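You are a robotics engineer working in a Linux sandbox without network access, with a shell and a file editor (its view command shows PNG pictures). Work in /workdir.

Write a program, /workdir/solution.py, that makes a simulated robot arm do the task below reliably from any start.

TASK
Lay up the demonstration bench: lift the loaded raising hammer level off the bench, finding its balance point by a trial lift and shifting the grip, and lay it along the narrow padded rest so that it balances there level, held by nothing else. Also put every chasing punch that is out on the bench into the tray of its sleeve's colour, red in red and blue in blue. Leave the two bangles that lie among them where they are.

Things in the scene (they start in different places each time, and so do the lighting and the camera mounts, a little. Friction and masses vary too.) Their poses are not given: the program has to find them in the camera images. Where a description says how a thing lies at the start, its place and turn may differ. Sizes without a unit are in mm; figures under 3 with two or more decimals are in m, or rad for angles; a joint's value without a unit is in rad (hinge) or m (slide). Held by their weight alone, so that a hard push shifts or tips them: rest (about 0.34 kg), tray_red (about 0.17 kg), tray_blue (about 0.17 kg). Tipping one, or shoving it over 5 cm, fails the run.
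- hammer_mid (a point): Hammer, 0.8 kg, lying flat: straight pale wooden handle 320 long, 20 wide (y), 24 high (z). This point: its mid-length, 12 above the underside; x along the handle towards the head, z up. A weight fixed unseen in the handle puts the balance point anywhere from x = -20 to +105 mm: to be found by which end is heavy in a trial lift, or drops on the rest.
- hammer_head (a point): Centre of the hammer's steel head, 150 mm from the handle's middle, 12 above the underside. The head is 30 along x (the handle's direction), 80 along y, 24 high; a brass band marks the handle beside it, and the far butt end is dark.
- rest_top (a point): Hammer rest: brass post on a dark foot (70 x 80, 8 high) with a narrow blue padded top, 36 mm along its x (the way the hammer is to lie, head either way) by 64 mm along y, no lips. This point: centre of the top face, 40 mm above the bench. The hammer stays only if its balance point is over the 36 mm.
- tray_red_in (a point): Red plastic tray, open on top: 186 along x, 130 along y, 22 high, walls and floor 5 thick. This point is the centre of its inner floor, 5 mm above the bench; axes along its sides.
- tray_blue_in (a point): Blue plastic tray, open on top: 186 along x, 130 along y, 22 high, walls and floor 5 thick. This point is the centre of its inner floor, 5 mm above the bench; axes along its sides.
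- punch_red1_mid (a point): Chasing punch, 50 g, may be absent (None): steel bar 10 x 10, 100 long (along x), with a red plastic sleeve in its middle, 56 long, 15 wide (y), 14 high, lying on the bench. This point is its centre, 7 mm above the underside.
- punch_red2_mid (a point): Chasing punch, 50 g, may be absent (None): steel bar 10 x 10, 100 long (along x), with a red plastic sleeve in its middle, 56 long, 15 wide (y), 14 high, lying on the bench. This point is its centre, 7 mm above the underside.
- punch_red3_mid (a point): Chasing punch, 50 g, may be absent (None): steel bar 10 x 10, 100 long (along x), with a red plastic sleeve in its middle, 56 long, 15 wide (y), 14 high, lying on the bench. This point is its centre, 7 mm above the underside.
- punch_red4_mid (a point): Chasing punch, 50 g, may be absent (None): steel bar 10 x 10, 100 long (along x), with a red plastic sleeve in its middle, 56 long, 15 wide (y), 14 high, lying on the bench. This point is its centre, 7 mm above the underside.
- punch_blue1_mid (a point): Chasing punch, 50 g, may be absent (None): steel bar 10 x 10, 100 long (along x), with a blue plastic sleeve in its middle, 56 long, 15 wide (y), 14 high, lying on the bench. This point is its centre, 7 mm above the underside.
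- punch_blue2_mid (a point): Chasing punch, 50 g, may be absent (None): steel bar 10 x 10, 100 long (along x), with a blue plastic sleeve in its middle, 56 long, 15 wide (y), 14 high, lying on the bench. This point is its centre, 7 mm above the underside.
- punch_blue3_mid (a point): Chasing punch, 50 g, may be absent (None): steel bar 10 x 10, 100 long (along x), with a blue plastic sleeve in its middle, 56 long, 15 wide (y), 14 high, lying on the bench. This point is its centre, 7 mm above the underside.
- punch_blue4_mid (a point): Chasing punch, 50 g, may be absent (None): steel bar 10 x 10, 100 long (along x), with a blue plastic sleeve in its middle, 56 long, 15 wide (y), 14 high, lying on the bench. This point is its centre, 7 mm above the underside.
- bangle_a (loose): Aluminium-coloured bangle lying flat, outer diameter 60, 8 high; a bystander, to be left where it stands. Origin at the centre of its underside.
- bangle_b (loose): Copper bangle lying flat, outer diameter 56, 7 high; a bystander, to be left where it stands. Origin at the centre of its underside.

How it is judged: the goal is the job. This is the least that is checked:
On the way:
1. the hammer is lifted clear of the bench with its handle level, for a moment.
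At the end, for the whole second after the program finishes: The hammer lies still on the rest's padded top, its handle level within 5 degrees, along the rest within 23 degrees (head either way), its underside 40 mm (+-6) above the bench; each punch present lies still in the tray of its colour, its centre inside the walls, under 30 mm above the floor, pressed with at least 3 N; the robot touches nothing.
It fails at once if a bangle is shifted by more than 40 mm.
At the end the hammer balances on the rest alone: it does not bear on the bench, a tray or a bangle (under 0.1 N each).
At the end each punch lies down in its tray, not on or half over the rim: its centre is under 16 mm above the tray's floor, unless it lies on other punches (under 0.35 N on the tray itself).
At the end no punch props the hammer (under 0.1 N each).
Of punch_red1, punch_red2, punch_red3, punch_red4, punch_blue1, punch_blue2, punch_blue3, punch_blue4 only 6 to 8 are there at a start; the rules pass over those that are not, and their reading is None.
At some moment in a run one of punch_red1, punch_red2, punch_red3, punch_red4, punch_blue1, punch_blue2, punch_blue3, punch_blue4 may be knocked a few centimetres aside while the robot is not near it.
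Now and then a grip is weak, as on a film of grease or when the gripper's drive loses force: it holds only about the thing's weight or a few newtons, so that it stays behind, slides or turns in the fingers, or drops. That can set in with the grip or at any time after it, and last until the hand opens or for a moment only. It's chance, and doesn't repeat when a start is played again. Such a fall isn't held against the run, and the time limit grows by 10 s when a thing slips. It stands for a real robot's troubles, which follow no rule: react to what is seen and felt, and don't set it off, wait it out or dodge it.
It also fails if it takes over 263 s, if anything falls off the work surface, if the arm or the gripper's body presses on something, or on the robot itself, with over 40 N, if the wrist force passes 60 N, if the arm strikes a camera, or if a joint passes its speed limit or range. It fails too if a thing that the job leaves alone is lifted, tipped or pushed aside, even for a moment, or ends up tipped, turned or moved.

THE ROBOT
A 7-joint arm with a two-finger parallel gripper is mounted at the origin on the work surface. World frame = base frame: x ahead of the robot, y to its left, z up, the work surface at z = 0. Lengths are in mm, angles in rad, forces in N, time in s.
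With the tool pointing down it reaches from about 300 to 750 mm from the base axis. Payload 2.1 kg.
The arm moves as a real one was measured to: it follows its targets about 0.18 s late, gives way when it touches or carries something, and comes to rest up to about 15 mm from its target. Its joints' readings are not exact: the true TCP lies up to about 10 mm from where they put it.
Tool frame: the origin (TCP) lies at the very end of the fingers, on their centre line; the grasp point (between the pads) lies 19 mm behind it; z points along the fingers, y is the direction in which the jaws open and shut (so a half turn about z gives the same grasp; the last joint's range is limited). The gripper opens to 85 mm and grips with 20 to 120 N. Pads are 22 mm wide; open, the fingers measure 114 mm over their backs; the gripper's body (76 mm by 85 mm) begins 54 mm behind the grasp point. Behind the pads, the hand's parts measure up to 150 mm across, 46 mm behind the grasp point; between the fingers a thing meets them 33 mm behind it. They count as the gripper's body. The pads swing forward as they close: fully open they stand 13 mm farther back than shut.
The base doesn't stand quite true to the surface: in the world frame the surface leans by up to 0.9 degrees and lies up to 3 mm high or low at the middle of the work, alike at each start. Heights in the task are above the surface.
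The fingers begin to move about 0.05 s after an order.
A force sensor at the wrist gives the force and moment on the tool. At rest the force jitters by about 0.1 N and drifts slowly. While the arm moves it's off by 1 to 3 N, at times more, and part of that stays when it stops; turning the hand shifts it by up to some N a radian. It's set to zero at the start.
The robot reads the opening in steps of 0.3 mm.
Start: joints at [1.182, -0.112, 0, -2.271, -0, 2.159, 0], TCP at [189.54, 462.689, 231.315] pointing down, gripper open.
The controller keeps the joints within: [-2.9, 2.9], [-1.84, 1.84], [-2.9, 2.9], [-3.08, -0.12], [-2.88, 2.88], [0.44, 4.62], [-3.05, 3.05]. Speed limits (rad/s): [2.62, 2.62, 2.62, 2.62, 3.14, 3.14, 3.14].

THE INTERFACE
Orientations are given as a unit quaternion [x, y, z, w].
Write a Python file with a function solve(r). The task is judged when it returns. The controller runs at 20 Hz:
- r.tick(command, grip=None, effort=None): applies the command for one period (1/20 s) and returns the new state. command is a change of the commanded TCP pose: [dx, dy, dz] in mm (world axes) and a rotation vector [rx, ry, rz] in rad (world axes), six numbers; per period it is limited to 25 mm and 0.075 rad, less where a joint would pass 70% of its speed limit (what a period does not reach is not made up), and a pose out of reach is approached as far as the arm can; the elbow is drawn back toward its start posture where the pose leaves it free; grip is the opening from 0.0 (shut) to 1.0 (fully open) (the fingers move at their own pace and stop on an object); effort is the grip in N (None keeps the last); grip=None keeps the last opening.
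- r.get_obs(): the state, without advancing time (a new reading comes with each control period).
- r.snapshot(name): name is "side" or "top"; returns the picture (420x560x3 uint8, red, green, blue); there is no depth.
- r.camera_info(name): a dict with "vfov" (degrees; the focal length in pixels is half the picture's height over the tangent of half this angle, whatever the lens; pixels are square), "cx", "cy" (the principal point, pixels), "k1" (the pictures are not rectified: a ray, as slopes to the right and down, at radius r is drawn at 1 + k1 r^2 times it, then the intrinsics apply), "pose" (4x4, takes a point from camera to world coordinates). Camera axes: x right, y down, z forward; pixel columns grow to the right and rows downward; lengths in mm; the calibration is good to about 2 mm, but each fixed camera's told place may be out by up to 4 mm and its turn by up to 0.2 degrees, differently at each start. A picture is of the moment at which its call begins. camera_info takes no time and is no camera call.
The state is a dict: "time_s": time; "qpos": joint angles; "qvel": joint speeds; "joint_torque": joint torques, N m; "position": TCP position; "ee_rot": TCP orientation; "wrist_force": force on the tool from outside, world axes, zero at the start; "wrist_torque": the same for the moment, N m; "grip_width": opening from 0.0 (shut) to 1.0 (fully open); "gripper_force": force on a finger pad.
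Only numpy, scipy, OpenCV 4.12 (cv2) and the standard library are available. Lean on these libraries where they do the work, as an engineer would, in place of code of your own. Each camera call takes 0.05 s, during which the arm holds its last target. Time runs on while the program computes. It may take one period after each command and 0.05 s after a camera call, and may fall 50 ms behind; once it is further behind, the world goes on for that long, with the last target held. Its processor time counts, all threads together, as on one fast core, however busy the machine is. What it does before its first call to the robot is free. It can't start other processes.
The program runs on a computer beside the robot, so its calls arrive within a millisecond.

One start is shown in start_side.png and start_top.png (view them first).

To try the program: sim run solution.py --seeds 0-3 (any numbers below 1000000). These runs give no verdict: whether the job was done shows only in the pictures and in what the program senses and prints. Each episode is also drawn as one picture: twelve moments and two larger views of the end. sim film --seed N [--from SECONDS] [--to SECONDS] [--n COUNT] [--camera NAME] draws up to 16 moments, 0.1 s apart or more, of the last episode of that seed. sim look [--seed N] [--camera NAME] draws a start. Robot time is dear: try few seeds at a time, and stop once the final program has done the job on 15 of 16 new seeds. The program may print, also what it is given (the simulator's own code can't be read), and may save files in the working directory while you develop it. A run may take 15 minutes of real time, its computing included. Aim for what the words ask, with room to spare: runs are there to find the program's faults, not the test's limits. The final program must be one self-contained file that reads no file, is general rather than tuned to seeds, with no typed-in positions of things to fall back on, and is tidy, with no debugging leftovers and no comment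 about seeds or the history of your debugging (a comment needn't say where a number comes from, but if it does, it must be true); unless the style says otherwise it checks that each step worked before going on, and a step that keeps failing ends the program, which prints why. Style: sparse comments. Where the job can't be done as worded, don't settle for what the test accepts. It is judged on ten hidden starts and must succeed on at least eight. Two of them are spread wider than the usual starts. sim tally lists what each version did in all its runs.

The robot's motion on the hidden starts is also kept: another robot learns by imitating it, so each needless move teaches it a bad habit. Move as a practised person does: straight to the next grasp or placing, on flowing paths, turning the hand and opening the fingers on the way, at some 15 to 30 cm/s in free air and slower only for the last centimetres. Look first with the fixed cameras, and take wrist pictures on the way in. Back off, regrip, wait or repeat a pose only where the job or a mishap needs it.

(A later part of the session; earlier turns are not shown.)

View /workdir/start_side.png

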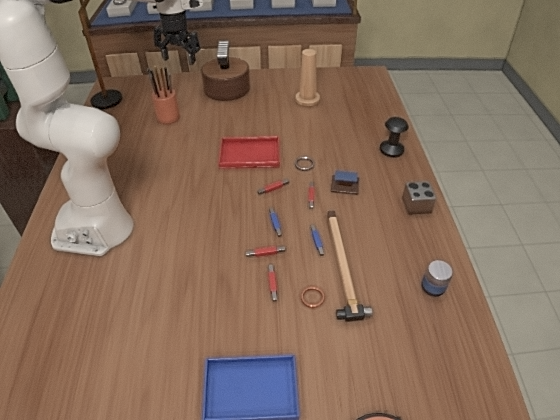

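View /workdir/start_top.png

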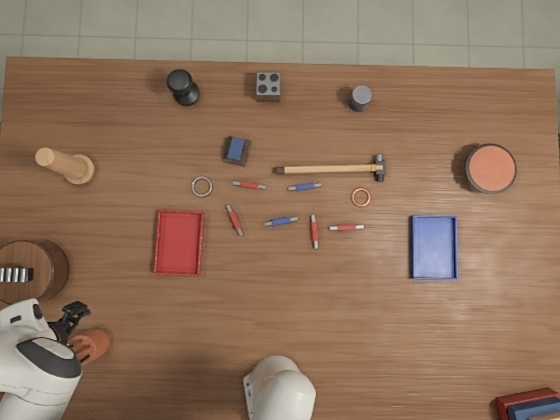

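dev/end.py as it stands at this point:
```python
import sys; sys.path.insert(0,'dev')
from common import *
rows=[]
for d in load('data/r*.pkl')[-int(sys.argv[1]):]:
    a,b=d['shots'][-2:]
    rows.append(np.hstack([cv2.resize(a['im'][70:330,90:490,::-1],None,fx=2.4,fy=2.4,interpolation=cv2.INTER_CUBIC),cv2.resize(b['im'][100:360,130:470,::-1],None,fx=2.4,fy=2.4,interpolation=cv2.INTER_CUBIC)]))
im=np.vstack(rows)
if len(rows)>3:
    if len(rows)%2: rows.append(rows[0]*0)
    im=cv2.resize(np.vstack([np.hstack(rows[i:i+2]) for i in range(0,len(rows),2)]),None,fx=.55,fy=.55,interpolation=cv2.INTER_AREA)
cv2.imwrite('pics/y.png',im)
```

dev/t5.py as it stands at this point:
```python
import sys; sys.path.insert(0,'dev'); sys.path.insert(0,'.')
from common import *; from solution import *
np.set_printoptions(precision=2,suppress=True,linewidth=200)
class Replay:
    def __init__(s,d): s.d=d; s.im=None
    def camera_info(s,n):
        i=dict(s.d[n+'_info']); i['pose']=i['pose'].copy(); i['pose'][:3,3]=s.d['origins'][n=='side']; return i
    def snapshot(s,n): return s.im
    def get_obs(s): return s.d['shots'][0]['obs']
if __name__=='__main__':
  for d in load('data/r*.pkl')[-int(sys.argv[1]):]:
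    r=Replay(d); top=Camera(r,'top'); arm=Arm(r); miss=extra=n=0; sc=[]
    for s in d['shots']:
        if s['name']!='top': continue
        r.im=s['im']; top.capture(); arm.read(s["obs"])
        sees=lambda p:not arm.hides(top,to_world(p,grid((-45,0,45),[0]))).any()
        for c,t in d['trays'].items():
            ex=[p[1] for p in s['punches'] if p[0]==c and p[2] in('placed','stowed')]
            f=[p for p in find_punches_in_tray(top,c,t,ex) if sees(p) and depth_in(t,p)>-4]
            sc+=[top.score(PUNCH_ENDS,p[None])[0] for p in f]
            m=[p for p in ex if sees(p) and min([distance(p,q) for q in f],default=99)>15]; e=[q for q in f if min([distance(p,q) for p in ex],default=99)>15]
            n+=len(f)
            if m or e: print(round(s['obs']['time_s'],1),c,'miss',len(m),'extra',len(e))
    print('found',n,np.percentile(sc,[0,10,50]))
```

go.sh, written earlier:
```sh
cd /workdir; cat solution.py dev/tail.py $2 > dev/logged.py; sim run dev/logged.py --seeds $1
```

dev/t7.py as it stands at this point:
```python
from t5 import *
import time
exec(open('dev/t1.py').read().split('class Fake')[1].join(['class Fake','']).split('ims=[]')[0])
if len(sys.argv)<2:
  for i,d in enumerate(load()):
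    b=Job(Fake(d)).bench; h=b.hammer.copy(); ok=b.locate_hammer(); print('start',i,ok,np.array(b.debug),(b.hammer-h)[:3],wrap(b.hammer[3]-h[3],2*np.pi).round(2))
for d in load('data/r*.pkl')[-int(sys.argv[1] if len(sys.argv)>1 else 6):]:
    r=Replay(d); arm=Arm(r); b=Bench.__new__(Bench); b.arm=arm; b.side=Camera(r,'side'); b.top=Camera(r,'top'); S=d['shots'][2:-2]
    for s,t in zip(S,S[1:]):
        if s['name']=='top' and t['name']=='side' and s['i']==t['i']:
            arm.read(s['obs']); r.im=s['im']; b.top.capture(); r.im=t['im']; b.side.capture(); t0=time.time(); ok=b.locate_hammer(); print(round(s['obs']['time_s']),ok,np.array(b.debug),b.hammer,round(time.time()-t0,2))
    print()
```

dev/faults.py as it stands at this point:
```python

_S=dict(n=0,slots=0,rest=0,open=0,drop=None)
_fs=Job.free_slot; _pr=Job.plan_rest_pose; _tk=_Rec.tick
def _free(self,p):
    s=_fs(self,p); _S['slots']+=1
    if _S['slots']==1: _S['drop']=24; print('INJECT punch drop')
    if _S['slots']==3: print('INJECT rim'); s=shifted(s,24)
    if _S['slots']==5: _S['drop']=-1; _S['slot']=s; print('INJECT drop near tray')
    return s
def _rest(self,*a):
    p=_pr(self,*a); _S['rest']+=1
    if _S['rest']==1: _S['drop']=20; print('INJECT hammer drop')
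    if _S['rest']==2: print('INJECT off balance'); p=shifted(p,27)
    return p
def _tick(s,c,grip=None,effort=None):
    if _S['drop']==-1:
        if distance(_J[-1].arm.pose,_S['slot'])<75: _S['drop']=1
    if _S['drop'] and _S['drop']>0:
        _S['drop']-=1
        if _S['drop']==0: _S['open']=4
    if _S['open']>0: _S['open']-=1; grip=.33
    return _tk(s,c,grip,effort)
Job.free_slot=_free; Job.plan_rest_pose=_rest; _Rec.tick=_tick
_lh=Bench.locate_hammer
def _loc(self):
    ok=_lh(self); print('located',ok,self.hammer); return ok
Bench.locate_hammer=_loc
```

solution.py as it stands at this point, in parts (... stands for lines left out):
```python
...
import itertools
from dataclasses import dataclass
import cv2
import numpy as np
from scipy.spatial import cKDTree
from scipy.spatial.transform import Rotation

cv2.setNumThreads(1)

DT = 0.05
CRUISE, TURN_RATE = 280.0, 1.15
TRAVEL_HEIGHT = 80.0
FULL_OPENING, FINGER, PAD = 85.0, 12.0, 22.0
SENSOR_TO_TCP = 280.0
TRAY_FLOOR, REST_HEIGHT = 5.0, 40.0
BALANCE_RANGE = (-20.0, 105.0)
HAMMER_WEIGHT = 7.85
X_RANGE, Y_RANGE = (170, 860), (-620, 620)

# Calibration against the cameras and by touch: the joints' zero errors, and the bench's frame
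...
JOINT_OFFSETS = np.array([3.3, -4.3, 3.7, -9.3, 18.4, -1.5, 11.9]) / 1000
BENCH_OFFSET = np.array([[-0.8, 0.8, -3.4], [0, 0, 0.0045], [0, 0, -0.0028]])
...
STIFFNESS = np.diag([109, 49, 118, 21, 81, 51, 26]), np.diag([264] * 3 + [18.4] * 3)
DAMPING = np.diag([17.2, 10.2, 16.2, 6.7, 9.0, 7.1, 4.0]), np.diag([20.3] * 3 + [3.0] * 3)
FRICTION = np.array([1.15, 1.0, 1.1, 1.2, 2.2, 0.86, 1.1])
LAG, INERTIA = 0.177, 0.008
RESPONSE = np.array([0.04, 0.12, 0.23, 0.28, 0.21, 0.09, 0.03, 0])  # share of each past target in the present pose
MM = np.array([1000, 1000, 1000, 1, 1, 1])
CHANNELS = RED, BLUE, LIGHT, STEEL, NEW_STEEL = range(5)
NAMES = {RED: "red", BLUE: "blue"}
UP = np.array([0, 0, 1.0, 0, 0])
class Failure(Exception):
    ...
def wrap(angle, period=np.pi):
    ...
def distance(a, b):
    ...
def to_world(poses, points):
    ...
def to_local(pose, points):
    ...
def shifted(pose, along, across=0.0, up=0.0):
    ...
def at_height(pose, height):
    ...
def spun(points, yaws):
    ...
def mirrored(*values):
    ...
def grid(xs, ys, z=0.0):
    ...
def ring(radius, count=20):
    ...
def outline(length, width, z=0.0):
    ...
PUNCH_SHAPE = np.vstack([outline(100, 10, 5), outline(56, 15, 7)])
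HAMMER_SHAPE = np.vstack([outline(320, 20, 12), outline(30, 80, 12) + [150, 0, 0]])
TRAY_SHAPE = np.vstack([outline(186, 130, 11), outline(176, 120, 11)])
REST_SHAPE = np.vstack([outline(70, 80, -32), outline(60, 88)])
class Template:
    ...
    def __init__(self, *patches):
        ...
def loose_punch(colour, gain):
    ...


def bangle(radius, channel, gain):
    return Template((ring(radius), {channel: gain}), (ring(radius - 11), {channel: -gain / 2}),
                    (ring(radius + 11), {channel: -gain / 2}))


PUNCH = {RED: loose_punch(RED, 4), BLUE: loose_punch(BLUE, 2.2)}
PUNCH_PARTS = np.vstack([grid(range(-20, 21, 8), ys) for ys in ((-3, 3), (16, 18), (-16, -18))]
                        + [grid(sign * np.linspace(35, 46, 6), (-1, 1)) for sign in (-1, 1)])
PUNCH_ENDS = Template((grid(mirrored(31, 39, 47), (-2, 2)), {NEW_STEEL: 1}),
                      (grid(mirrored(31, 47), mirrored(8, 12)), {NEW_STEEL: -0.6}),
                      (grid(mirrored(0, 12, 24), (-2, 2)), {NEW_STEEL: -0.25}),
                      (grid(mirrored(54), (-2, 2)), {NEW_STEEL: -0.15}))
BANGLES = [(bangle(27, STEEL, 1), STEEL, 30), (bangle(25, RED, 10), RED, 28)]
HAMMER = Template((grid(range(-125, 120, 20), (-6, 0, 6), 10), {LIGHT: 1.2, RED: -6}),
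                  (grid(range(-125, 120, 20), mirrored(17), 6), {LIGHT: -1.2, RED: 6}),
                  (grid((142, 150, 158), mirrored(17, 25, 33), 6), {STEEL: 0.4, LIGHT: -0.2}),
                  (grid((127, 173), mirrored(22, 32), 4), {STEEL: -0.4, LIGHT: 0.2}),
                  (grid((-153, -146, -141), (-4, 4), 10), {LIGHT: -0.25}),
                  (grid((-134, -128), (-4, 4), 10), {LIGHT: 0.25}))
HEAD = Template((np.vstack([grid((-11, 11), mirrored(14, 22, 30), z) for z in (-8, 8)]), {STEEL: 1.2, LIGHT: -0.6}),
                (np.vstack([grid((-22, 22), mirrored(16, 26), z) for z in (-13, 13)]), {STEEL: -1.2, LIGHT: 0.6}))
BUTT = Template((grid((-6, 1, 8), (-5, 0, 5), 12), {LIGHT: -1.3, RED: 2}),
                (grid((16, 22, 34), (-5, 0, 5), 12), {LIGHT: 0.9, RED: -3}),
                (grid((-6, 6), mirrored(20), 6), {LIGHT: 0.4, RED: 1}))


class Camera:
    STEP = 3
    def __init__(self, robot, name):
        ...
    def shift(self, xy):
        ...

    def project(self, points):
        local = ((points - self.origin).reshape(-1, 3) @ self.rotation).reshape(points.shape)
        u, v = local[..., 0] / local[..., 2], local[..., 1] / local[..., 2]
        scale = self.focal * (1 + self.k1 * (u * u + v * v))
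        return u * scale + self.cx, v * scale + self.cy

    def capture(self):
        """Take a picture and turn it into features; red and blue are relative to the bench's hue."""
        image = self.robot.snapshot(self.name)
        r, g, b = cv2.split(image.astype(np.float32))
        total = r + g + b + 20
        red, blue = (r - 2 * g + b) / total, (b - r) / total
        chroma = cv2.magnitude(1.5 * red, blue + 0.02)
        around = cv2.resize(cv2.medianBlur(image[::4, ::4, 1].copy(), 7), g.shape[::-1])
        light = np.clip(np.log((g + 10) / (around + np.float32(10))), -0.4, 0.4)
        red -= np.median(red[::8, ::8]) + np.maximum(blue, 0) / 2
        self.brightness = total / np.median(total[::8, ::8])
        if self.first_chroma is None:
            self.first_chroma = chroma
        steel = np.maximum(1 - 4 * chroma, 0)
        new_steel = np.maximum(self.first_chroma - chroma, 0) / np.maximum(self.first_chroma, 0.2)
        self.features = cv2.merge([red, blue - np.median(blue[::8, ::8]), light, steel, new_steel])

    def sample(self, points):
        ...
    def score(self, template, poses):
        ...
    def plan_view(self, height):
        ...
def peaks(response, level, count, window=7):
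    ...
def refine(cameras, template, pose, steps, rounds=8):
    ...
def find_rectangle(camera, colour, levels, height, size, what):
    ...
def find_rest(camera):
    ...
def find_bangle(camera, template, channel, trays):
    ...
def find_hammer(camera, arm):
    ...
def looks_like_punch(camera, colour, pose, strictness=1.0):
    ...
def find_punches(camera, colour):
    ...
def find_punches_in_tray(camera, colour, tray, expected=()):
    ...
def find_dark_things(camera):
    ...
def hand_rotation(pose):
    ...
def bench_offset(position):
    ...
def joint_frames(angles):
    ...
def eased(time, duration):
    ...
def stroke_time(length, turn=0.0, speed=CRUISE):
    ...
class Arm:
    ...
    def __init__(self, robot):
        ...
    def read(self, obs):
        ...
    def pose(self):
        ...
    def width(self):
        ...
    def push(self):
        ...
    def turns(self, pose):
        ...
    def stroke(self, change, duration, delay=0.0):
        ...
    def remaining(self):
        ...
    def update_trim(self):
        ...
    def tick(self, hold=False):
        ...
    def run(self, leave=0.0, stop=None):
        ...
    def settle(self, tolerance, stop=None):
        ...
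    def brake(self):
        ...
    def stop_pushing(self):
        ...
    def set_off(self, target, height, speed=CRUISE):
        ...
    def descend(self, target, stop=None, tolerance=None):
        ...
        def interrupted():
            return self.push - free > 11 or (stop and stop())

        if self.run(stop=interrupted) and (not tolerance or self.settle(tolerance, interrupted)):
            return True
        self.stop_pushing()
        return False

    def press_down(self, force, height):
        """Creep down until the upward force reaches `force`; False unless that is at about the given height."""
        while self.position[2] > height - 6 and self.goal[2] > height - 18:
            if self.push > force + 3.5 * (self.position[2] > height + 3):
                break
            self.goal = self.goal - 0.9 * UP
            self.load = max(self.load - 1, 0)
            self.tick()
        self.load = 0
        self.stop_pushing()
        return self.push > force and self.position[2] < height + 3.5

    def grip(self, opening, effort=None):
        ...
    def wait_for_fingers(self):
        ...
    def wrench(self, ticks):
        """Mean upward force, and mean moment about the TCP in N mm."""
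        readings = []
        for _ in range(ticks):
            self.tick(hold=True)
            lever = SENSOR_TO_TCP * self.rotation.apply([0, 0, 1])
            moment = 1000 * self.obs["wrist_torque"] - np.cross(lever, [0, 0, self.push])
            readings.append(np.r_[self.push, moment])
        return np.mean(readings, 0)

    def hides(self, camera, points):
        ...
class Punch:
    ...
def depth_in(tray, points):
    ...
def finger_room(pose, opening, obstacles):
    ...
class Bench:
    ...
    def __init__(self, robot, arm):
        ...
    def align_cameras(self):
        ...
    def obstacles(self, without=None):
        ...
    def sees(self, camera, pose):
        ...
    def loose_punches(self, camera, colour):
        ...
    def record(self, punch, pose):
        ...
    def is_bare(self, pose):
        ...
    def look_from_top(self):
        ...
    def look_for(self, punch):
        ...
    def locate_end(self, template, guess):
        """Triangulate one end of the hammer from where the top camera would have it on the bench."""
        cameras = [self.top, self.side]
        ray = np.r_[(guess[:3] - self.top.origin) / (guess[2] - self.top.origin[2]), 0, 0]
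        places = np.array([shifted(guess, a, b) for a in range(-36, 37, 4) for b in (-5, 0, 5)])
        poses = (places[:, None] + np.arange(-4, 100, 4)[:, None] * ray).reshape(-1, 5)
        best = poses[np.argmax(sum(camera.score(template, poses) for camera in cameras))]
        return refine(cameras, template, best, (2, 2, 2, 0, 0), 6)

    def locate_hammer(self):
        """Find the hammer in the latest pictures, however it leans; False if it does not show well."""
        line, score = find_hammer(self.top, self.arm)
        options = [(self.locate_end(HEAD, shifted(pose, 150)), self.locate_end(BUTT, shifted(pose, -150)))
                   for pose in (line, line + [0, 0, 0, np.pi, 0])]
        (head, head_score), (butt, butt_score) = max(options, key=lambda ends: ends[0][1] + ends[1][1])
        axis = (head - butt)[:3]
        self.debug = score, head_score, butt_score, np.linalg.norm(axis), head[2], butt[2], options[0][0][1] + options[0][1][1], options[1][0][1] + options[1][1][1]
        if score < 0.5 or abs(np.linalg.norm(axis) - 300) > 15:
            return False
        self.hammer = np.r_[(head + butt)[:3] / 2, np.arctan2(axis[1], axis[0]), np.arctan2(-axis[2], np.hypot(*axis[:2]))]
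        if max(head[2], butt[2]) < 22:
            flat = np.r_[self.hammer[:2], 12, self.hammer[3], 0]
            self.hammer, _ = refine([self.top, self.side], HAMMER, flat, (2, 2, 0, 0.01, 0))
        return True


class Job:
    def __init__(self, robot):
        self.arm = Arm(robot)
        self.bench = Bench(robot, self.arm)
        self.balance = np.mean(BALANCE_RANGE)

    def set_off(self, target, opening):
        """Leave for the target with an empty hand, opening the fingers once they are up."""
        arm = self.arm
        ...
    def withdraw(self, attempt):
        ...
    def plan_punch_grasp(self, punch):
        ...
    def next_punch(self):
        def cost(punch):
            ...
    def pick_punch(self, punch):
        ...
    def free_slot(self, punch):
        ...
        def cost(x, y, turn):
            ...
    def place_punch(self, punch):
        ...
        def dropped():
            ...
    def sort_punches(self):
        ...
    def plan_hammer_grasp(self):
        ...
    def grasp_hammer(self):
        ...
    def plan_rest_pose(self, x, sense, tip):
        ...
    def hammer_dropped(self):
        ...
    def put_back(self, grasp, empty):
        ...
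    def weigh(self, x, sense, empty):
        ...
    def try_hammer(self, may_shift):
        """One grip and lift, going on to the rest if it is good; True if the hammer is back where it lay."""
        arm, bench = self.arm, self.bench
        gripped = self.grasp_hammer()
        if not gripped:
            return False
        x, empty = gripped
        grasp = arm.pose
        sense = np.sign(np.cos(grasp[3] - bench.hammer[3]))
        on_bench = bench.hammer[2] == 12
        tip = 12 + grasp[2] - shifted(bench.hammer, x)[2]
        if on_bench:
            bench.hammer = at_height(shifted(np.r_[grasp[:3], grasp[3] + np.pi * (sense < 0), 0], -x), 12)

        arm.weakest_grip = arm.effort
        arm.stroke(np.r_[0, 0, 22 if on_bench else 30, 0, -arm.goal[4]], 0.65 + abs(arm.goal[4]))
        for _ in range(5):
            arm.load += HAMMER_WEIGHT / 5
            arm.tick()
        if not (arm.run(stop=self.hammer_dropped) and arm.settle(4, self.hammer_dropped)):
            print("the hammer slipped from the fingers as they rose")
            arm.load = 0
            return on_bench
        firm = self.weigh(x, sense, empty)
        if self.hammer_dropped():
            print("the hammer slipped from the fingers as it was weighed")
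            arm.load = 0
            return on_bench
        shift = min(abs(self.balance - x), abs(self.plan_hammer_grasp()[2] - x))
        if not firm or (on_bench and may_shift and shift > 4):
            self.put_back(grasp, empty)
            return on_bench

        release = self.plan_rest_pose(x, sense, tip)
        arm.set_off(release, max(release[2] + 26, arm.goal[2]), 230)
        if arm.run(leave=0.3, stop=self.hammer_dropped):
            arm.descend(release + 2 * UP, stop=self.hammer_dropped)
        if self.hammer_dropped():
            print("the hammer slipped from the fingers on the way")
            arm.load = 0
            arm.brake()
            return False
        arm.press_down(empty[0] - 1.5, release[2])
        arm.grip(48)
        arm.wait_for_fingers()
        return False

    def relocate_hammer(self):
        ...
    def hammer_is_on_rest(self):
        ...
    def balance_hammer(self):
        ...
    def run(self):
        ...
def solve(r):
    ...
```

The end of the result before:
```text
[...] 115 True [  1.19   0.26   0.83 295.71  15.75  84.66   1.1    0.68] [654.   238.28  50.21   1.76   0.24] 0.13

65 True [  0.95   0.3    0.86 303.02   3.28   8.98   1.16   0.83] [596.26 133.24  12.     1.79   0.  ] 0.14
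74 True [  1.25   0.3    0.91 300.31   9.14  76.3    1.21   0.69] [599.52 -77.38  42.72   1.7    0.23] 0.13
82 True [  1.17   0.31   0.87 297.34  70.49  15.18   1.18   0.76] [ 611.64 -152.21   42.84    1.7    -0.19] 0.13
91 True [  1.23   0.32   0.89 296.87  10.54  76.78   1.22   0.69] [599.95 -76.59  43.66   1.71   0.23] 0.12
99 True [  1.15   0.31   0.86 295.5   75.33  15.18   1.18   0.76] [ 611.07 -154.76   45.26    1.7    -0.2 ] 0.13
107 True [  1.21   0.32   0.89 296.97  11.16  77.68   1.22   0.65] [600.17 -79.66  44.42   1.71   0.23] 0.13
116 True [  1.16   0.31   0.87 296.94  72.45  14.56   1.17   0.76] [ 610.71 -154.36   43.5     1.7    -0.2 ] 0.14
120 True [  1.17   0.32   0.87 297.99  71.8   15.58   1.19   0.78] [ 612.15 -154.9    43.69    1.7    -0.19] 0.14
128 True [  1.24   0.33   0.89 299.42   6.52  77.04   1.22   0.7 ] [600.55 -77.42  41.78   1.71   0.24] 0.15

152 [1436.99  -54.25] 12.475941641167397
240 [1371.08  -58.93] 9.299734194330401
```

```bash
cd /workdir; python3 - <<'E'
s=open('solution.py').read()
def rep(a,b):
    global s
    assert s.count(a)==1,(s.count(a),a)
    s=s.replace(a,b)
def between(a,b,new):
    global s
    i=s.index(a); j=s.index(b,i); s=s[:i]+new+s[j:]
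between("HEAD = Template","BUTT = ",'''HEAD = Template((barrel(10), {STEEL: 1.5, LIGHT: -0.7}), (barrel(18), {STEEL: -1.5, LIGHT: 0.7}))
''')
rep('''PUNCH = {RED''','''def barrel(radius):
    return np.vstack([ring(radius, 8)[:, [0, 2, 1]] + [0, y, 0] for y in mirrored(16, 24, 32)])


PUNCH = {RED''')
between("    def locate_hammer(self):","\n\nclass Job:",'''    def hammer_match(self, pose):
        parts = (HAMMER, pose), (HEAD, shifted(pose, 150)), (BUTT, shifted(pose, -150))
        return np.mean([camera.score(template, place) for camera in (self.top, self.side) for template, place in parts])

    def locate_hammer(self):
        """Find the hammer in the latest pictures: on the bench, on the rest or leaning. False if it shows badly."""
        line, _ = find_hammer(self.top, self.arm)
        options = []
        for pose in (line, line + [0, 0, 0, np.pi, 0]):
            head, butt = self.locate_end(HEAD, shifted(pose, 150)), self.locate_end(BUTT, shifted(pose, -150))
            x, y, z = (head - butt)[:3]
            leaning = np.r_[(head + butt)[:3] / 2, np.arctan2(y, x), np.arctan2(-z, np.hypot(x, y))]
            options.append((self.hammer_match(leaning), leaning))
            for height in (12, REST_HEIGHT + 12):
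                level = pose + (height - pose[2]) * self.top.rising_ray(pose)
                level = refine([self.top, self.side], HAMMER, at_height(level, height), (3, 3, 0, 0.015, 0))[0]
                match, level = max(((self.hammer_match(p), p) for p in (shifted(level, x) for x in range(-9, 10, 3))),
                                   key=lambda option: option[0])
                options.append((match + 0.05, at_height(level, height)))
        match, pose = max(options, key=lambda option: option[0])
        self.debug = [o[0] for o in options] + [head[2], butt[2]]
        if match > 0.5:
            self.hammer = pose
        return match > 0.5
''')
rep("        ray = np.r_[(guess[:3] - self.top.origin) / (guess[2] - self.top.origin[2]), 0, 0]\n","")
rep("np.arange(-4, 100, 4)[:, None] * ray)","np.arange(-4, 100, 4)[:, None] * self.top.rising_ray(guess))")
rep("return refine(cameras, template, best, (2, 2, 2, 0, 0), 6)","return refine(cameras, template, best, (2, 2, 2, 0, 0), 6)[0]")
rep('''    def capture(self):''','''    def rising_ray(self, pose):
        """Change of pose, per mm of height, that this camera cannot tell from none."""
        return np.r_[(pose[:3] - self.origin) / (pose[2] - self.origin[2]), 0, 0]

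    def capture(self):''')
rep("SENSOR_TO_TCP = 280.0","SENSOR_TO_TCP, HAND_MOMENT = 280.0, 1400.0")
between("            lever = SENSOR_TO_TCP","            readings.append",'''            lever = self.rotation.apply([0, 0, 1])
            moment = 1000 * self.obs["wrist_torque"] - np.cross(lever, [0, 0, SENSOR_TO_TCP * self.push - HAND_MOMENT])
''')
rep("and mean moment about the TCP in N mm.","and mean moment about the TCP in N mm without that of the hand's own weight.")
open('solution.py','w').write(s)
E
sed -i 's/; print(.start.,i,ok,np.array(b.debug)/; print("start",i,ok,np.array(b.debug)/' dev/t7.py; sed -i 's/self.debug = \[o\[0\] for o in options\] + \[head\[2\], butt\[2\]\]/self.debug = [o[0] for o in options] + list(to_world(max(options[::3], key=lambda o: o[0])[1], grid((150, -150), [0]))[:, 2])/' solution.py; OMP_NUM_THREADS=1 python3 dev/t7.py
```

```text
start 0 True [ 0.75  0.82  0.47  0.25  0.47  0.39 17.19 12.15] [0.22 0.04 0.  ] 0.0
start 1 True [ 0.78  0.85  0.32  0.13  0.65  0.27 15.29  8.26] [ 1.55 -0.27  0.  ] -0.01
start 2 True [ 0.68  0.72  0.47  0.11  0.51  0.39 16.68 11.99] [ 0.07 -0.49  0.  ] -0.01
start 3 True [ 0.71  0.77  0.45  0.32  0.54  0.4  17.59 11.1 ] [1.31 1.09 0.  ] 0.0
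start 4 True [  0.43   0.79   0.36   0.26   0.62   0.32  23.17 102.81] [1.05 0.06 0.  ] -0.01
start 5 True [ 0.79  0.81  0.47  0.49  0.67  0.45 19.05 11.94] [-0.06 -0.56  0.  ] 0.0
start 6 True [ 0.65  0.69  0.39  0.47  0.54  0.38 12.22 10.08] [ 0.2  -0.04  0.  ] 0.0
start 7 True [ 0.72  0.77  0.31  0.34  0.58  0.26 15.89  9.23] [ 0.34 -0.39  0.  ] -0.0
start 8 True [ 0.64  0.72  0.29  0.02  0.54  0.28 20.88  9.04] [-0.51  0.23  0.  ] 0.0
start 9 True [ 0.76  0.81  0.34  0.12  0.59  0.24 13.53 10.65] [ 1.13 -0.    0.  ] -0.01
start 10 True [ 0.74  0.81  0.32  0.23  0.63  0.28 11.12 10.35] [ 0.49 -1.    0.  ] -0.01
start 11 True [ 0.74  0.83  0.39  0.35  0.62  0.36 16.74  7.53] [ 0.15 -0.9   0.  ] 0.0
start 12 True [ 0.74  0.8   0.26  0.41  0.61  0.25 13.86 11.36] [ 1.02 -0.68  0.  ] 0.01
start 13 True [ 0.6   0.6   0.38  0.39  0.46  0.32 16.5   9.95] [-1.33  0.92  1.22] 0.03
start 14 True [ 0.72  0.81  0.41  0.18  0.63  0.44 16.86  6.2 ] [ 0.5 -0.6  0. ] -0.0
start 15 True [ 0.62  0.69  0.31  0.41  0.57  0.34 17.15  6.77] [-1.63 -0.66  0.  ] -0.01
start 16 True [ 0.71  0.8   0.34  0.58  0.63  0.3  19.51  8.44] [-1.34 -0.25  0.  ] 0.0
start 17 True [ 0.62  0.71  0.26  0.2   0.57  0.45 18.59 12.27] [0.14 0.12 0.  ] 0.01
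start 18 True [ 0.67  0.74  0.3   0.47  0.58  0.3  17.2  12.77] [-0.11  1.91  0.  ] -0.0
start 19 True [ 0.63  0.64  0.31  0.35  0.42  0.3  13.77  9.46] [ 0.93 -0.63  0.  ] 0.01
55 True [ 0.68  0.37  0.67  0.37  0.4   0.51 57.12 50.56] [ 595.83 -142.29   53.84   -1.4    -0.02] 0.23

62 True [ 0.81  0.6   0.89  0.38  0.57  0.66 56.68 52.15] [ 654.55 -147.24   52.      4.49    0.  ] 0.21

70 True [ 0.63  0.45  0.67  0.42  0.44  0.57 56.81 48.3 ] [634.16 155.59  52.     4.61   0.  ] 0.23

62 True [ 0.73  0.54  0.84  0.56  0.39  0.6  57.72 48.59] [690.83  45.91  52.     1.67   0.  ] 0.22

68 True [ 0.7   0.8   0.36  0.21  0.6   0.33 18.8   8.43] [687.68 -52.07  12.     1.75   0.  ] 0.2
78 True [ 0.49  0.51  0.42  0.61  0.43  0.32 19.8  91.9 ] [654.8  233.09  55.85   1.73   0.24] 0.2
87 True [ 0.64  0.44  0.43  0.07  0.52  0.43 17.65 86.72] [650.04 234.2   52.19   1.73   0.23] 0.2
91 True [ 0.65  0.44  0.42  0.04  0.52  0.44 17.08 87.56] [651.99 235.44  52.32   1.75   0.24] 0.2
96 True [ 0.63  0.45  0.43  0.1   0.51  0.43 17.94 87.34] [653.29 234.96  52.64   1.76   0.23] 0.19
101 True [ 0.62  0.44  0.43  0.02  0.51  0.42 18.49 87.4 ] [653.24 234.63  52.94   1.76   0.23] 0.27
106 True [ 0.63  0.45  0.31  0.09  0.51  0.42 13.68 85.76] [654.59 236.65  49.72   1.76   0.24] 0.22
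110 True [ 0.56  0.44  0.43  0.06  0.5   0.43 26.83 88.2 ] [652.39 233.48  57.52   1.76   0.21] 0.21
115 True [ 0.55  0.44  0.41  0.09  0.51  0.42 25.48 85.91] [654.75 235.45  55.69   1.76   0.2 ] 0.28

65 True [ 0.65  0.72  0.36  0.29  0.56  0.35 19.3   8.91] [596.28 132.81  12.     1.79   0.  ] 0.24
74 True [ 0.69  0.55  0.54  0.1   0.47  0.43 22.01 77.22] [598.11 -81.43  49.62   1.71   0.19] 0.2
82 True [ 0.69  0.66  0.45  0.53  0.42  0.45 82.94 14.93] [ 610.65 -153.4    48.93    1.7    -0.23] 0.2
91 True [ 0.68  0.56  0.53  0.11  0.47  0.42 22.55 77.67] [599.64 -78.63  50.11   1.71   0.18] 0.23
99 True [ 0.68  0.67  0.46  0.54  0.42  0.45 82.38 15.03] [ 610.26 -154.03   48.7     1.71   -0.23] 0.22
107 True [ 0.7   0.54  0.53  0.07  0.47  0.42 21.38 78.5 ] [599.21 -81.49  49.94   1.72   0.19] 0.2
116 True [ 0.7   0.66  0.46  0.54  0.42  0.44 80.39 14.4 ] [ 610.58 -154.39   47.39    1.7    -0.22] 0.2
120 True [ 0.7   0.67  0.4   0.54  0.43  0.46 81.12 15.44] [ 611.67 -155.55   48.28    1.7    -0.22] 0.18
128 True [ 0.69  0.54  0.55  0.1   0.48  0.42 21.36 77.74] [599.8  -79.4   49.55   1.72   0.19] 0.2
```

```bash
cd /workdir; python3 - <<'E'
s=open('solution.py').read()
def rep(a,b):
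    global s
    assert s.count(a)==1,(s.count(a),a)
    s=s.replace(a,b)
def between(a,b,new):
    global s
    i=s.index(a); j=s.index(b,i); s=s[:i]+new+s[j:]
between("        line, _ = find_hammer(self.top, self.arm)","\n\nclass Job:",'''        line, _ = find_hammer(self.top, self.arm)
        raised = line + REST_HEIGHT * self.top.rising_ray(line)
        over_rest = np.all(np.abs(to_local(raised, self.rest)) < (170, 34))
        level, _ = refine([self.top, self.side], HAMMER, raised if over_rest else line, (3, 3, 0, 0.015, 0))
        level[2] = 12 + REST_HEIGHT * over_rest
        options = []
        for flip in (np.zeros(5), np.array([0, 0, 0, np.pi, 0])):
            head, butt = (self.locate_end(end, shifted(line + flip, x)) for end, x in ((HEAD, 150), (BUTT, -150)))
            x, y, z = (head - butt)[:3]
            leaning = np.r_[(head + butt)[:3] / 2, np.arctan2(y, x), np.arctan2(-z, np.hypot(x, y))]
            options.append((self.hammer_match(leaning), leaning))
            options += [(self.hammer_match(pose) + 0.07, pose)
                        for pose in (shifted(level + flip, x) for x in range(-9, 10, 3))]
        match, pose = max(options, key=lambda option: option[0])
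        if match > 0.48:
            self.hammer = pose
        return match > 0.48
''')
rep("while self.position[2] > height - 6 and self.goal[2] > height - 18:","while self.position[2] > height - depth and self.goal[2] > height - depth - 12:")
rep("def press_down(self, force, height):","def press_down(self, force, height, depth=5):")
rep("arm.press_down(empty[0] - 1.5, release[2])","arm.press_down(empty[0] - 1.5, release[2], 12)")
open('solution.py','w').write(s)
E
sed -i 's/np.array(b.debug),//g' dev/t7.py; OMP_NUM_THREADS=1 python3 dev/t7.py | grep -v '^$'
sed -i "s/^    if _S\['slots'\]==1.*//; s/_S\['slots'\]==3/_S['slots']==2/; s/shifted(s,24)/shifted(s,-30)/;  s/_S\['slots'\]==5/_S['slots']==99/; s/_S\['drop'\]=20/_S['drop']=34/" dev/faults.py; sh dev/go.sh 10-11 dev/faults.py; python3 dev/end.py 2
```

View /workdir/pics/y.png

```text
start 0 True [0.22 0.04 0.  ] 0.0
start 1 True [ 1.55 -0.27  0.  ] -0.01
start 2 True [ 0.07 -0.49  0.  ] -0.01
start 3 True [1.31 1.09 0.  ] 0.0
start 4 True [1.05 0.06 0.  ] -0.01
start 5 True [-0.06 -0.56  0.  ] 0.0
start 6 True [ 0.2  -0.04  0.  ] 0.0
start 7 True [ 0.34 -0.39  0.  ] -0.0
start 8 True [-0.51  0.23  0.  ] 0.0
start 9 True [ 1.13 -0.    0.  ] -0.01
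start 10 True [ 0.49 -1.    0.  ] -0.01
start 11 True [ 0.15 -0.9   0.  ] 0.0
start 12 True [ 1.02 -0.68  0.  ] 0.01
start 13 True [-0.55 -0.14  0.  ] 0.0
start 14 True [ 0.5 -0.6  0. ] -0.0
start 15 True [-1.63 -0.66  0.  ] -0.01
start 16 True [-1.34 -0.25  0.  ] 0.0
start 17 True [0.14 0.12 0.  ] 0.01
start 18 True [-0.11  1.91  0.  ] -0.0
start 19 True [ 0.93 -0.63  0.  ] 0.01
seed 10: ran (91.23 s, 0.53 s of it while the program computed)
  peaks (forces smoothed over 0.04 s; joint_speed as a share of its limit): {'wrist_N': 10.15, 'joint_speed': 0.57}
  printed:
    [8.9] INJECT rim
    [63.4] lifted at 42 mm: 7.6 N, balance point at 35 mm
    [66.8] lifted at 35 mm: 7.7 N, balance point at 33 mm
    [66.8] INJECT hammer drop
    [68.8] the hammer slipped from the fingers on the way
    [71.3] located True [665.46  98.49  38.98   1.73  -0.18]
    [71.3] the hammer is not on its rest
    [76.1] lifted at 33 mm: 8.2 N, balance point at 35 mm
    [76.1] INJECT off balance
    [80.6] located True [655.05 232.99  55.41   1.72   0.25]
    [80.6] the hammer is not on its rest
    [85.6] lifted at 35 mm: 7.9 N, balance point at 34 mm
    [89.5] located True [658.96 198.02  52.     1.72   0.  ]
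    [89.5] done
    [(0, 'stowed', 1), (0, 'stowed', 1), (0, 'stowed', 1), (0, 'stowed', 2), (1, 'stowed', 1), (1, 'stowed', 1), (1, 'stowed', 1), (1, 'stowed', 1)] balance 34 hammer [658.96 198.02  52.     1.72   0.  ] on pad [1.24 5.03]
seed 11: ran (68.81 s, 0.36 s of it while the program computed)
  peaks (forces smoothed over 0.04 s; joint_speed as a share of its limit): {'wrist_N': 10.05, 'joint_speed': 0.49}
  printed:
    [9.4] INJECT rim
    [28.2] missed a blue punch
    [58.8] lifted at 42 mm: 7.6 N, balance point at -2 mm
    [62.6] lifted at -2 mm: 7.6 N, balance point at -3 mm
    [62.6] INJECT hammer drop
    [67.1] located True [638.6   70.51  52.     4.61   0.  ]
    [67.1] done
    [(0, 'stowed', 1), (0, 'stowed', 1), (0, 'stowed', 1), (0, 'stowed', 1), (1, 'stowed', 1), (1, 'stowed', 2), (1, 'stowed', 1), (1, 'stowed', 1)] balance -3 hammer [638.6   70.51  52.     4.61   0.  ] on pad [-2.33  4.12]
seed 10 drawn, picture: /workdir/pics/film_37_10.png
seed 11 drawn, picture: /workdir/pics/film_37_11.png
2 run
Traceback (most recent call last):
  File "/workdir/dev/t7.py", line 11, in <module>
    arm.read(s['obs']); r.im=s['im']; b.top.capture(); r.im=t['im']; b.side.capture(); t0=time.time(); ok=b.locate_hammer(); print(round(s['obs']['time_s']),ok,b.hammer,round(time.time()-t0,2))
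                                                                                                          ~~~~~~~~~~~~~~~^^
  File "/workdir/solution.py", line 725, in locate_hammer
    over_rest = np.all(np.abs(to_local(raised, self.rest)) < (170, 34))
                                               ^^^^^^^^^
AttributeError: 'Bench' object has no attribute 'rest'
```

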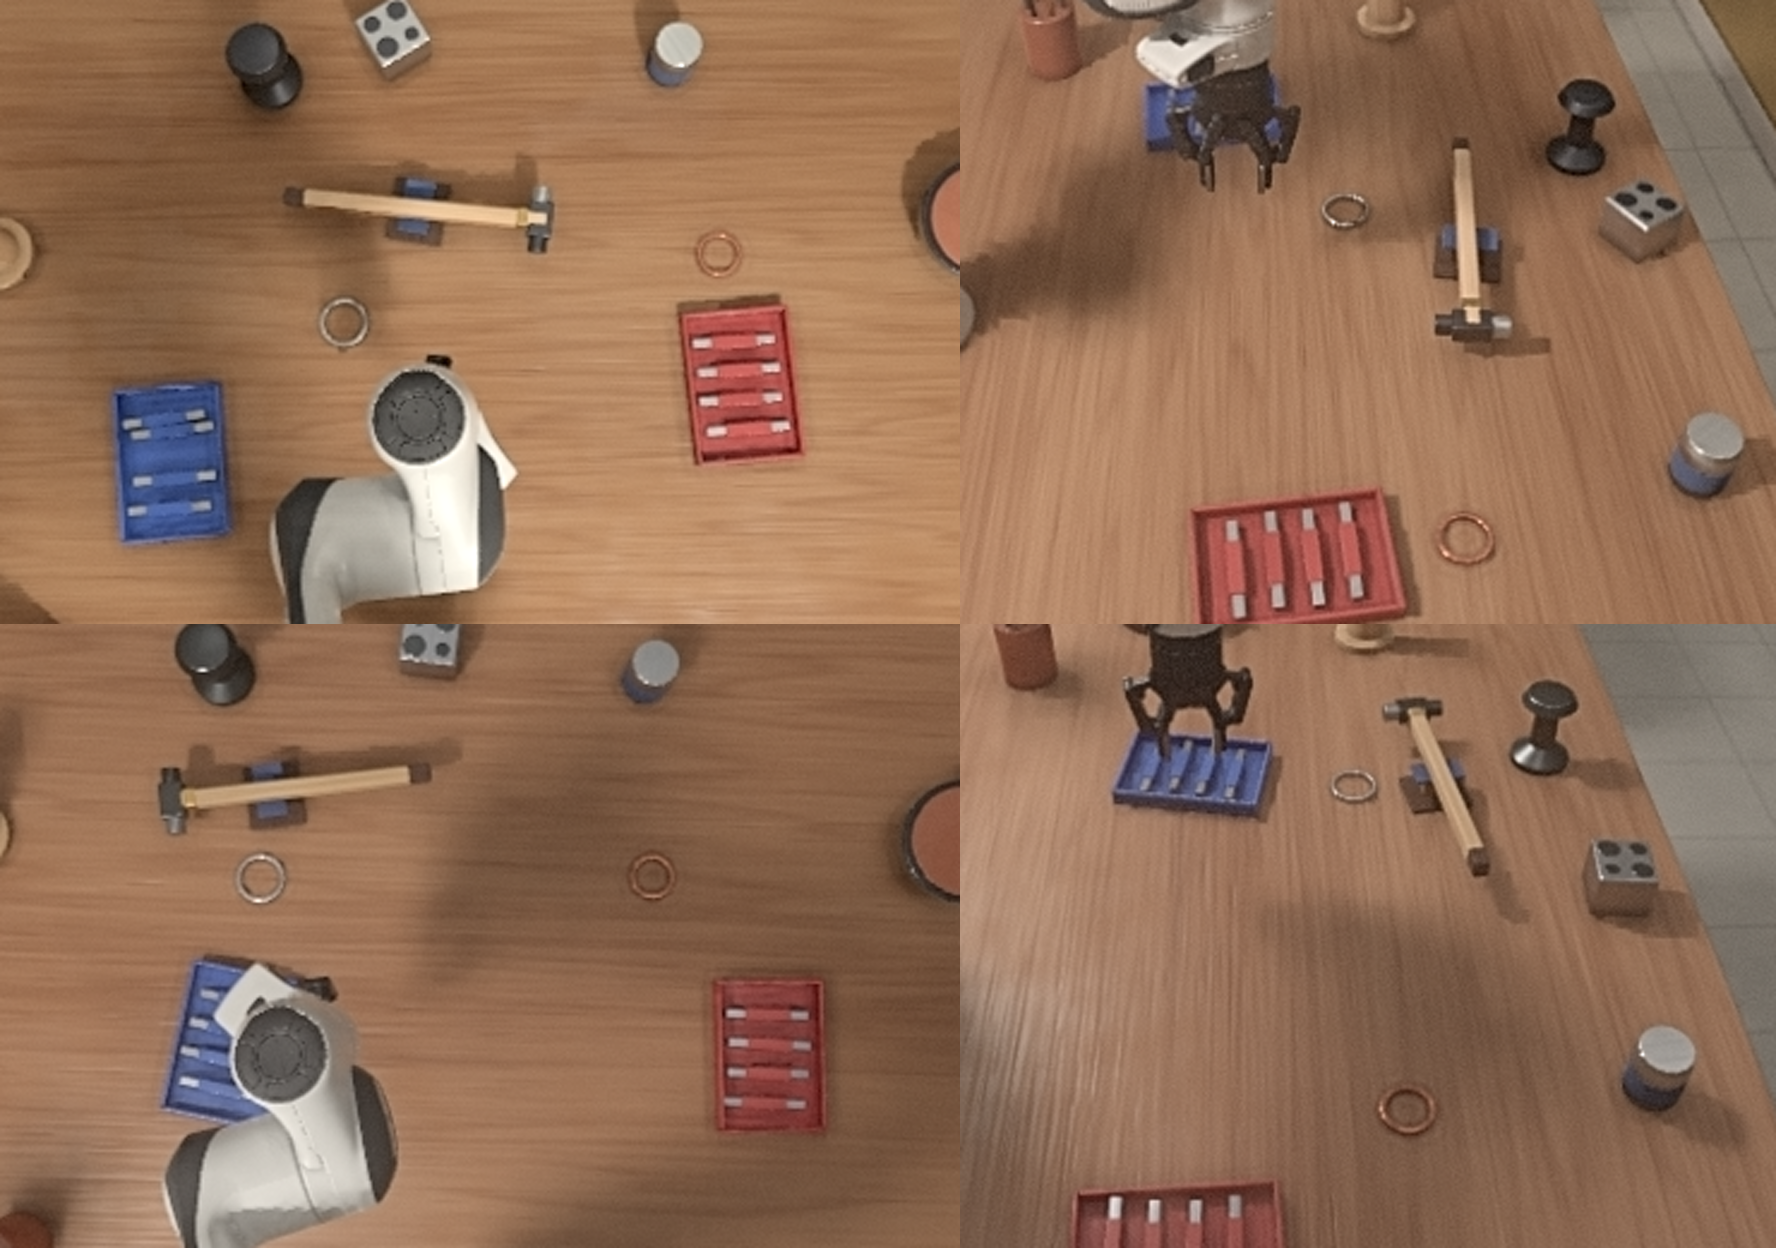

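```bash
cd /workdir; sed -i 's/b.arm=arm; b.side/b.arm=arm; b.rest=d["rest"]; b.side/' dev/t7.py; OMP_NUM_THREADS=1 python3 dev/t7.py 8 | grep -v '^$'; python3 - <<'E'
import sys; sys.path.insert(0,'dev')
from t5 import *
d=load('data/r*.pkl')[-2]; ims=[]
for s in d['shots']:
    t=s['obs']['time_s']
    if 12<t<36:
        print(round(t,1),s['name'],s['obs']['position'].round(),[(p[1][[0,1,2]].round().tolist(),p[2]) for p in s['punches'] if p[0]==1])
        if 21<t: im=s['im'][...,::-1].copy(); cv2.putText(im,f'{t:.1f}',(70,110),0,.6,(0,255,0)); ims.append(cv2.resize(im[80:340,60:480],None,fx=1.5,fy=1.5))
ims=(ims+[ims[0]*0]*9)[:9]
cv2.imwrite('pics/x.png',np.vstack([np.hstack(ims[i:i+3]) for i in (0,3,6)]))
for l in d['log']:
    if 27.2<l['time_s']<28.4: print(round(l['time_s'],2),l['pose'],l['wrist_force'][2].round(1),round(l['grip_width']*85))
E
```

View /workdir/pics/x.png

```text
55 True [ 597.47 -141.44   52.      4.86    0.  ] 0.17
62 True [ 654.55 -147.24   52.      4.49    0.  ] 0.17
70 True [634.16 155.59  52.     4.61   0.  ] 0.27
62 True [690.83  45.91  52.     1.67   0.  ] 0.26
68 True [687.68 -52.07  12.     1.75   0.  ] 0.27
78 True [654.8  233.09  55.85   1.73   0.24] 0.3
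87 True [650.04 234.2   52.19   1.73   0.23] 0.28
91 True [651.99 235.44  52.32   1.75   0.24] 0.18
96 True [653.29 234.96  52.64   1.76   0.23] 0.17
101 True [653.24 234.63  52.94   1.76   0.23] 0.17
106 True [654.59 236.65  49.72   1.76   0.24] 0.19
110 True [652.39 233.48  57.52   1.76   0.21] 0.21
115 True [654.75 235.45  55.69   1.76   0.2 ] 0.29
65 True [596.28 132.81  12.     1.79   0.  ] 0.27
74 True [598.11 -81.43  49.62   1.71   0.19] 0.23
82 True [ 610.65 -153.4    48.93    1.7    -0.23] 0.22
91 True [599.64 -78.63  50.11   1.71   0.18] 0.19
99 True [ 610.26 -154.03   48.7     1.71   -0.23] 0.2
107 True [599.21 -81.49  49.94   1.72   0.19] 0.18
116 True [ 610.58 -154.39   47.39    1.7    -0.22] 0.17
120 True [ 611.67 -155.55   48.28    1.7    -0.22] 0.18
128 True [599.8  -79.4   49.55   1.72   0.19] 0.18
67 True [638.6   70.51  52.     4.61   0.  ] 0.2
71 True [665.46  98.49  38.98   1.73  -0.18] 0.2
81 True [655.05 232.99  55.41   1.72   0.25] 0.17
90 True [658.96 198.02  52.     1.72   0.  ] 0.17
12.9 top [401. 234.  76.] [([386.0, 385.0, 12.0], 'stowed'), ([320.0, 344.0, 12.0], 'doubtful'), ([654.0, 199.0, 7.0], 'out'), ([422.0, -201.0, 7.0], 'out')]
14.8 top [512.  62.   1.] [([386.0, 385.0, 12.0], 'stowed'), ([320.0, 344.0, 12.0], 'doubtful'), ([654.0, 200.0, 7.0], 'out'), ([422.0, -201.0, 7.0], 'out')]
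18.3 top [ 479. -325.    8.] [([386.0, 385.0, 12.0], 'stowed'), ([318.0, 348.0, 12.0], 'out'), ([654.0, 199.0, 7.0], 'out'), ([422.0, -201.0, 7.0], 'out')]
21.5 top [ 422. -206.    2.] [([386.0, 385.0, 12.0], 'stowed'), ([318.0, 348.0, 12.0], 'out'), ([654.0, 200.0, 7.0], 'out'), ([422.0, -201.0, 7.0], 'out')]
25.8 top [286. 372.   4.] [([386.0, 385.0, 12.0], 'stowed'), ([318.0, 348.0, 12.0], 'out'), ([654.0, 199.0, 7.0], 'out'), ([282.0, 371.0, 12.0], 'stowed')]
26.4 side [291. 372.  23.] [([386.0, 385.0, 12.0], 'stowed'), ([318.0, 348.0, 12.0], 'out'), ([654.0, 199.0, 7.0], 'out'), ([282.0, 371.0, 12.0], 'stowed')]
27.7 top [322. 350.   5.] [([386.0, 385.0, 12.0], 'stowed'), ([318.0, 348.0, 12.0], 'out'), ([654.0, 199.0, 7.0], 'out'), ([282.0, 371.0, 12.0], 'stowed')]
29.8 top [510. 265.  78.] [([386.0, 385.0, 12.0], 'stowed'), ([318.0, 348.0, 12.0], 'lost'), ([654.0, 199.0, 7.0], 'out'), ([282.0, 371.0, 12.0], 'stowed')]
31.6 top [657. 194.   2.] [([386.0, 385.0, 12.0], 'stowed'), ([318.0, 348.0, 12.0], 'lost'), ([654.0, 199.0, 7.0], 'out'), ([282.0, 371.0, 12.0], 'stowed')]
35.1 top [323. 374.   5.] [([386.0, 385.0, 12.0], 'stowed'), ([318.0, 348.0, 12.0], 'lost'), ([318.0, 374.0, 12.0], 'stowed'), ([282.0, 371.0, 12.0], 'stowed')]
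27.24 [315.49 347.32  31.86   1.65  -0.  ] -0.3 23
27.29 [316.07 347.38  27.61   1.65  -0.  ] -0.0 23
27.34 [316.53 347.74  23.8    1.65  -0.  ] -0.6 23
27.39 [316.76 348.19  20.37   1.65  -0.  ] -1.1 23
27.44 [316.83 348.64  17.4    1.65  -0.  ] -0.3 23
27.49 [316.8  348.98  14.91   1.65  -0.  ] -0.0 23
27.54 [316.72 349.12  12.86   1.65  -0.  ] -0.6 23
27.59 [316.61 349.04  11.29   1.65  -0.  ] -0.5 23
27.64 [316.6  348.86  10.17   1.65  -0.  ] 0.1 23
27.69 [316.66 348.69   9.44   1.65  -0.  ] 0.1 23
27.74 [316.85 348.54   9.03   1.65  -0.  ] 0.2 23
27.84 [317.03 348.39   8.81   1.65  -0.  ] 0.2 10
27.89 [317.27 348.32   8.75   1.65  -0.  ] 0.3 2
27.94 [317.34 348.32   8.75   1.65  -0.  ] -0.0 0
27.99 [317.38 348.35   8.76   1.65  -0.  ] 0.2 0
28.04 [317.41 348.31   8.74   1.65   0.  ] 0.3 6
28.09 [317.41 348.31   8.72   1.65   0.  ] 0.4 13
28.14 [317.47 348.24   8.7    1.65   0.  ] 0.5 21
28.19 [317.51 348.26   8.7    1.65   0.  ] 0.3 23
28.24 [317.57 348.18   8.65   1.65   0.  ] 0.3 23
28.29 [317.63 348.15   8.66   1.65   0.  ] 0.1 23
28.34 [317.65 348.12   8.64   1.65   0.  ] 0.1 23
28.39 [317.64 348.09   8.63   1.65   0.  ] 0.2 23
```

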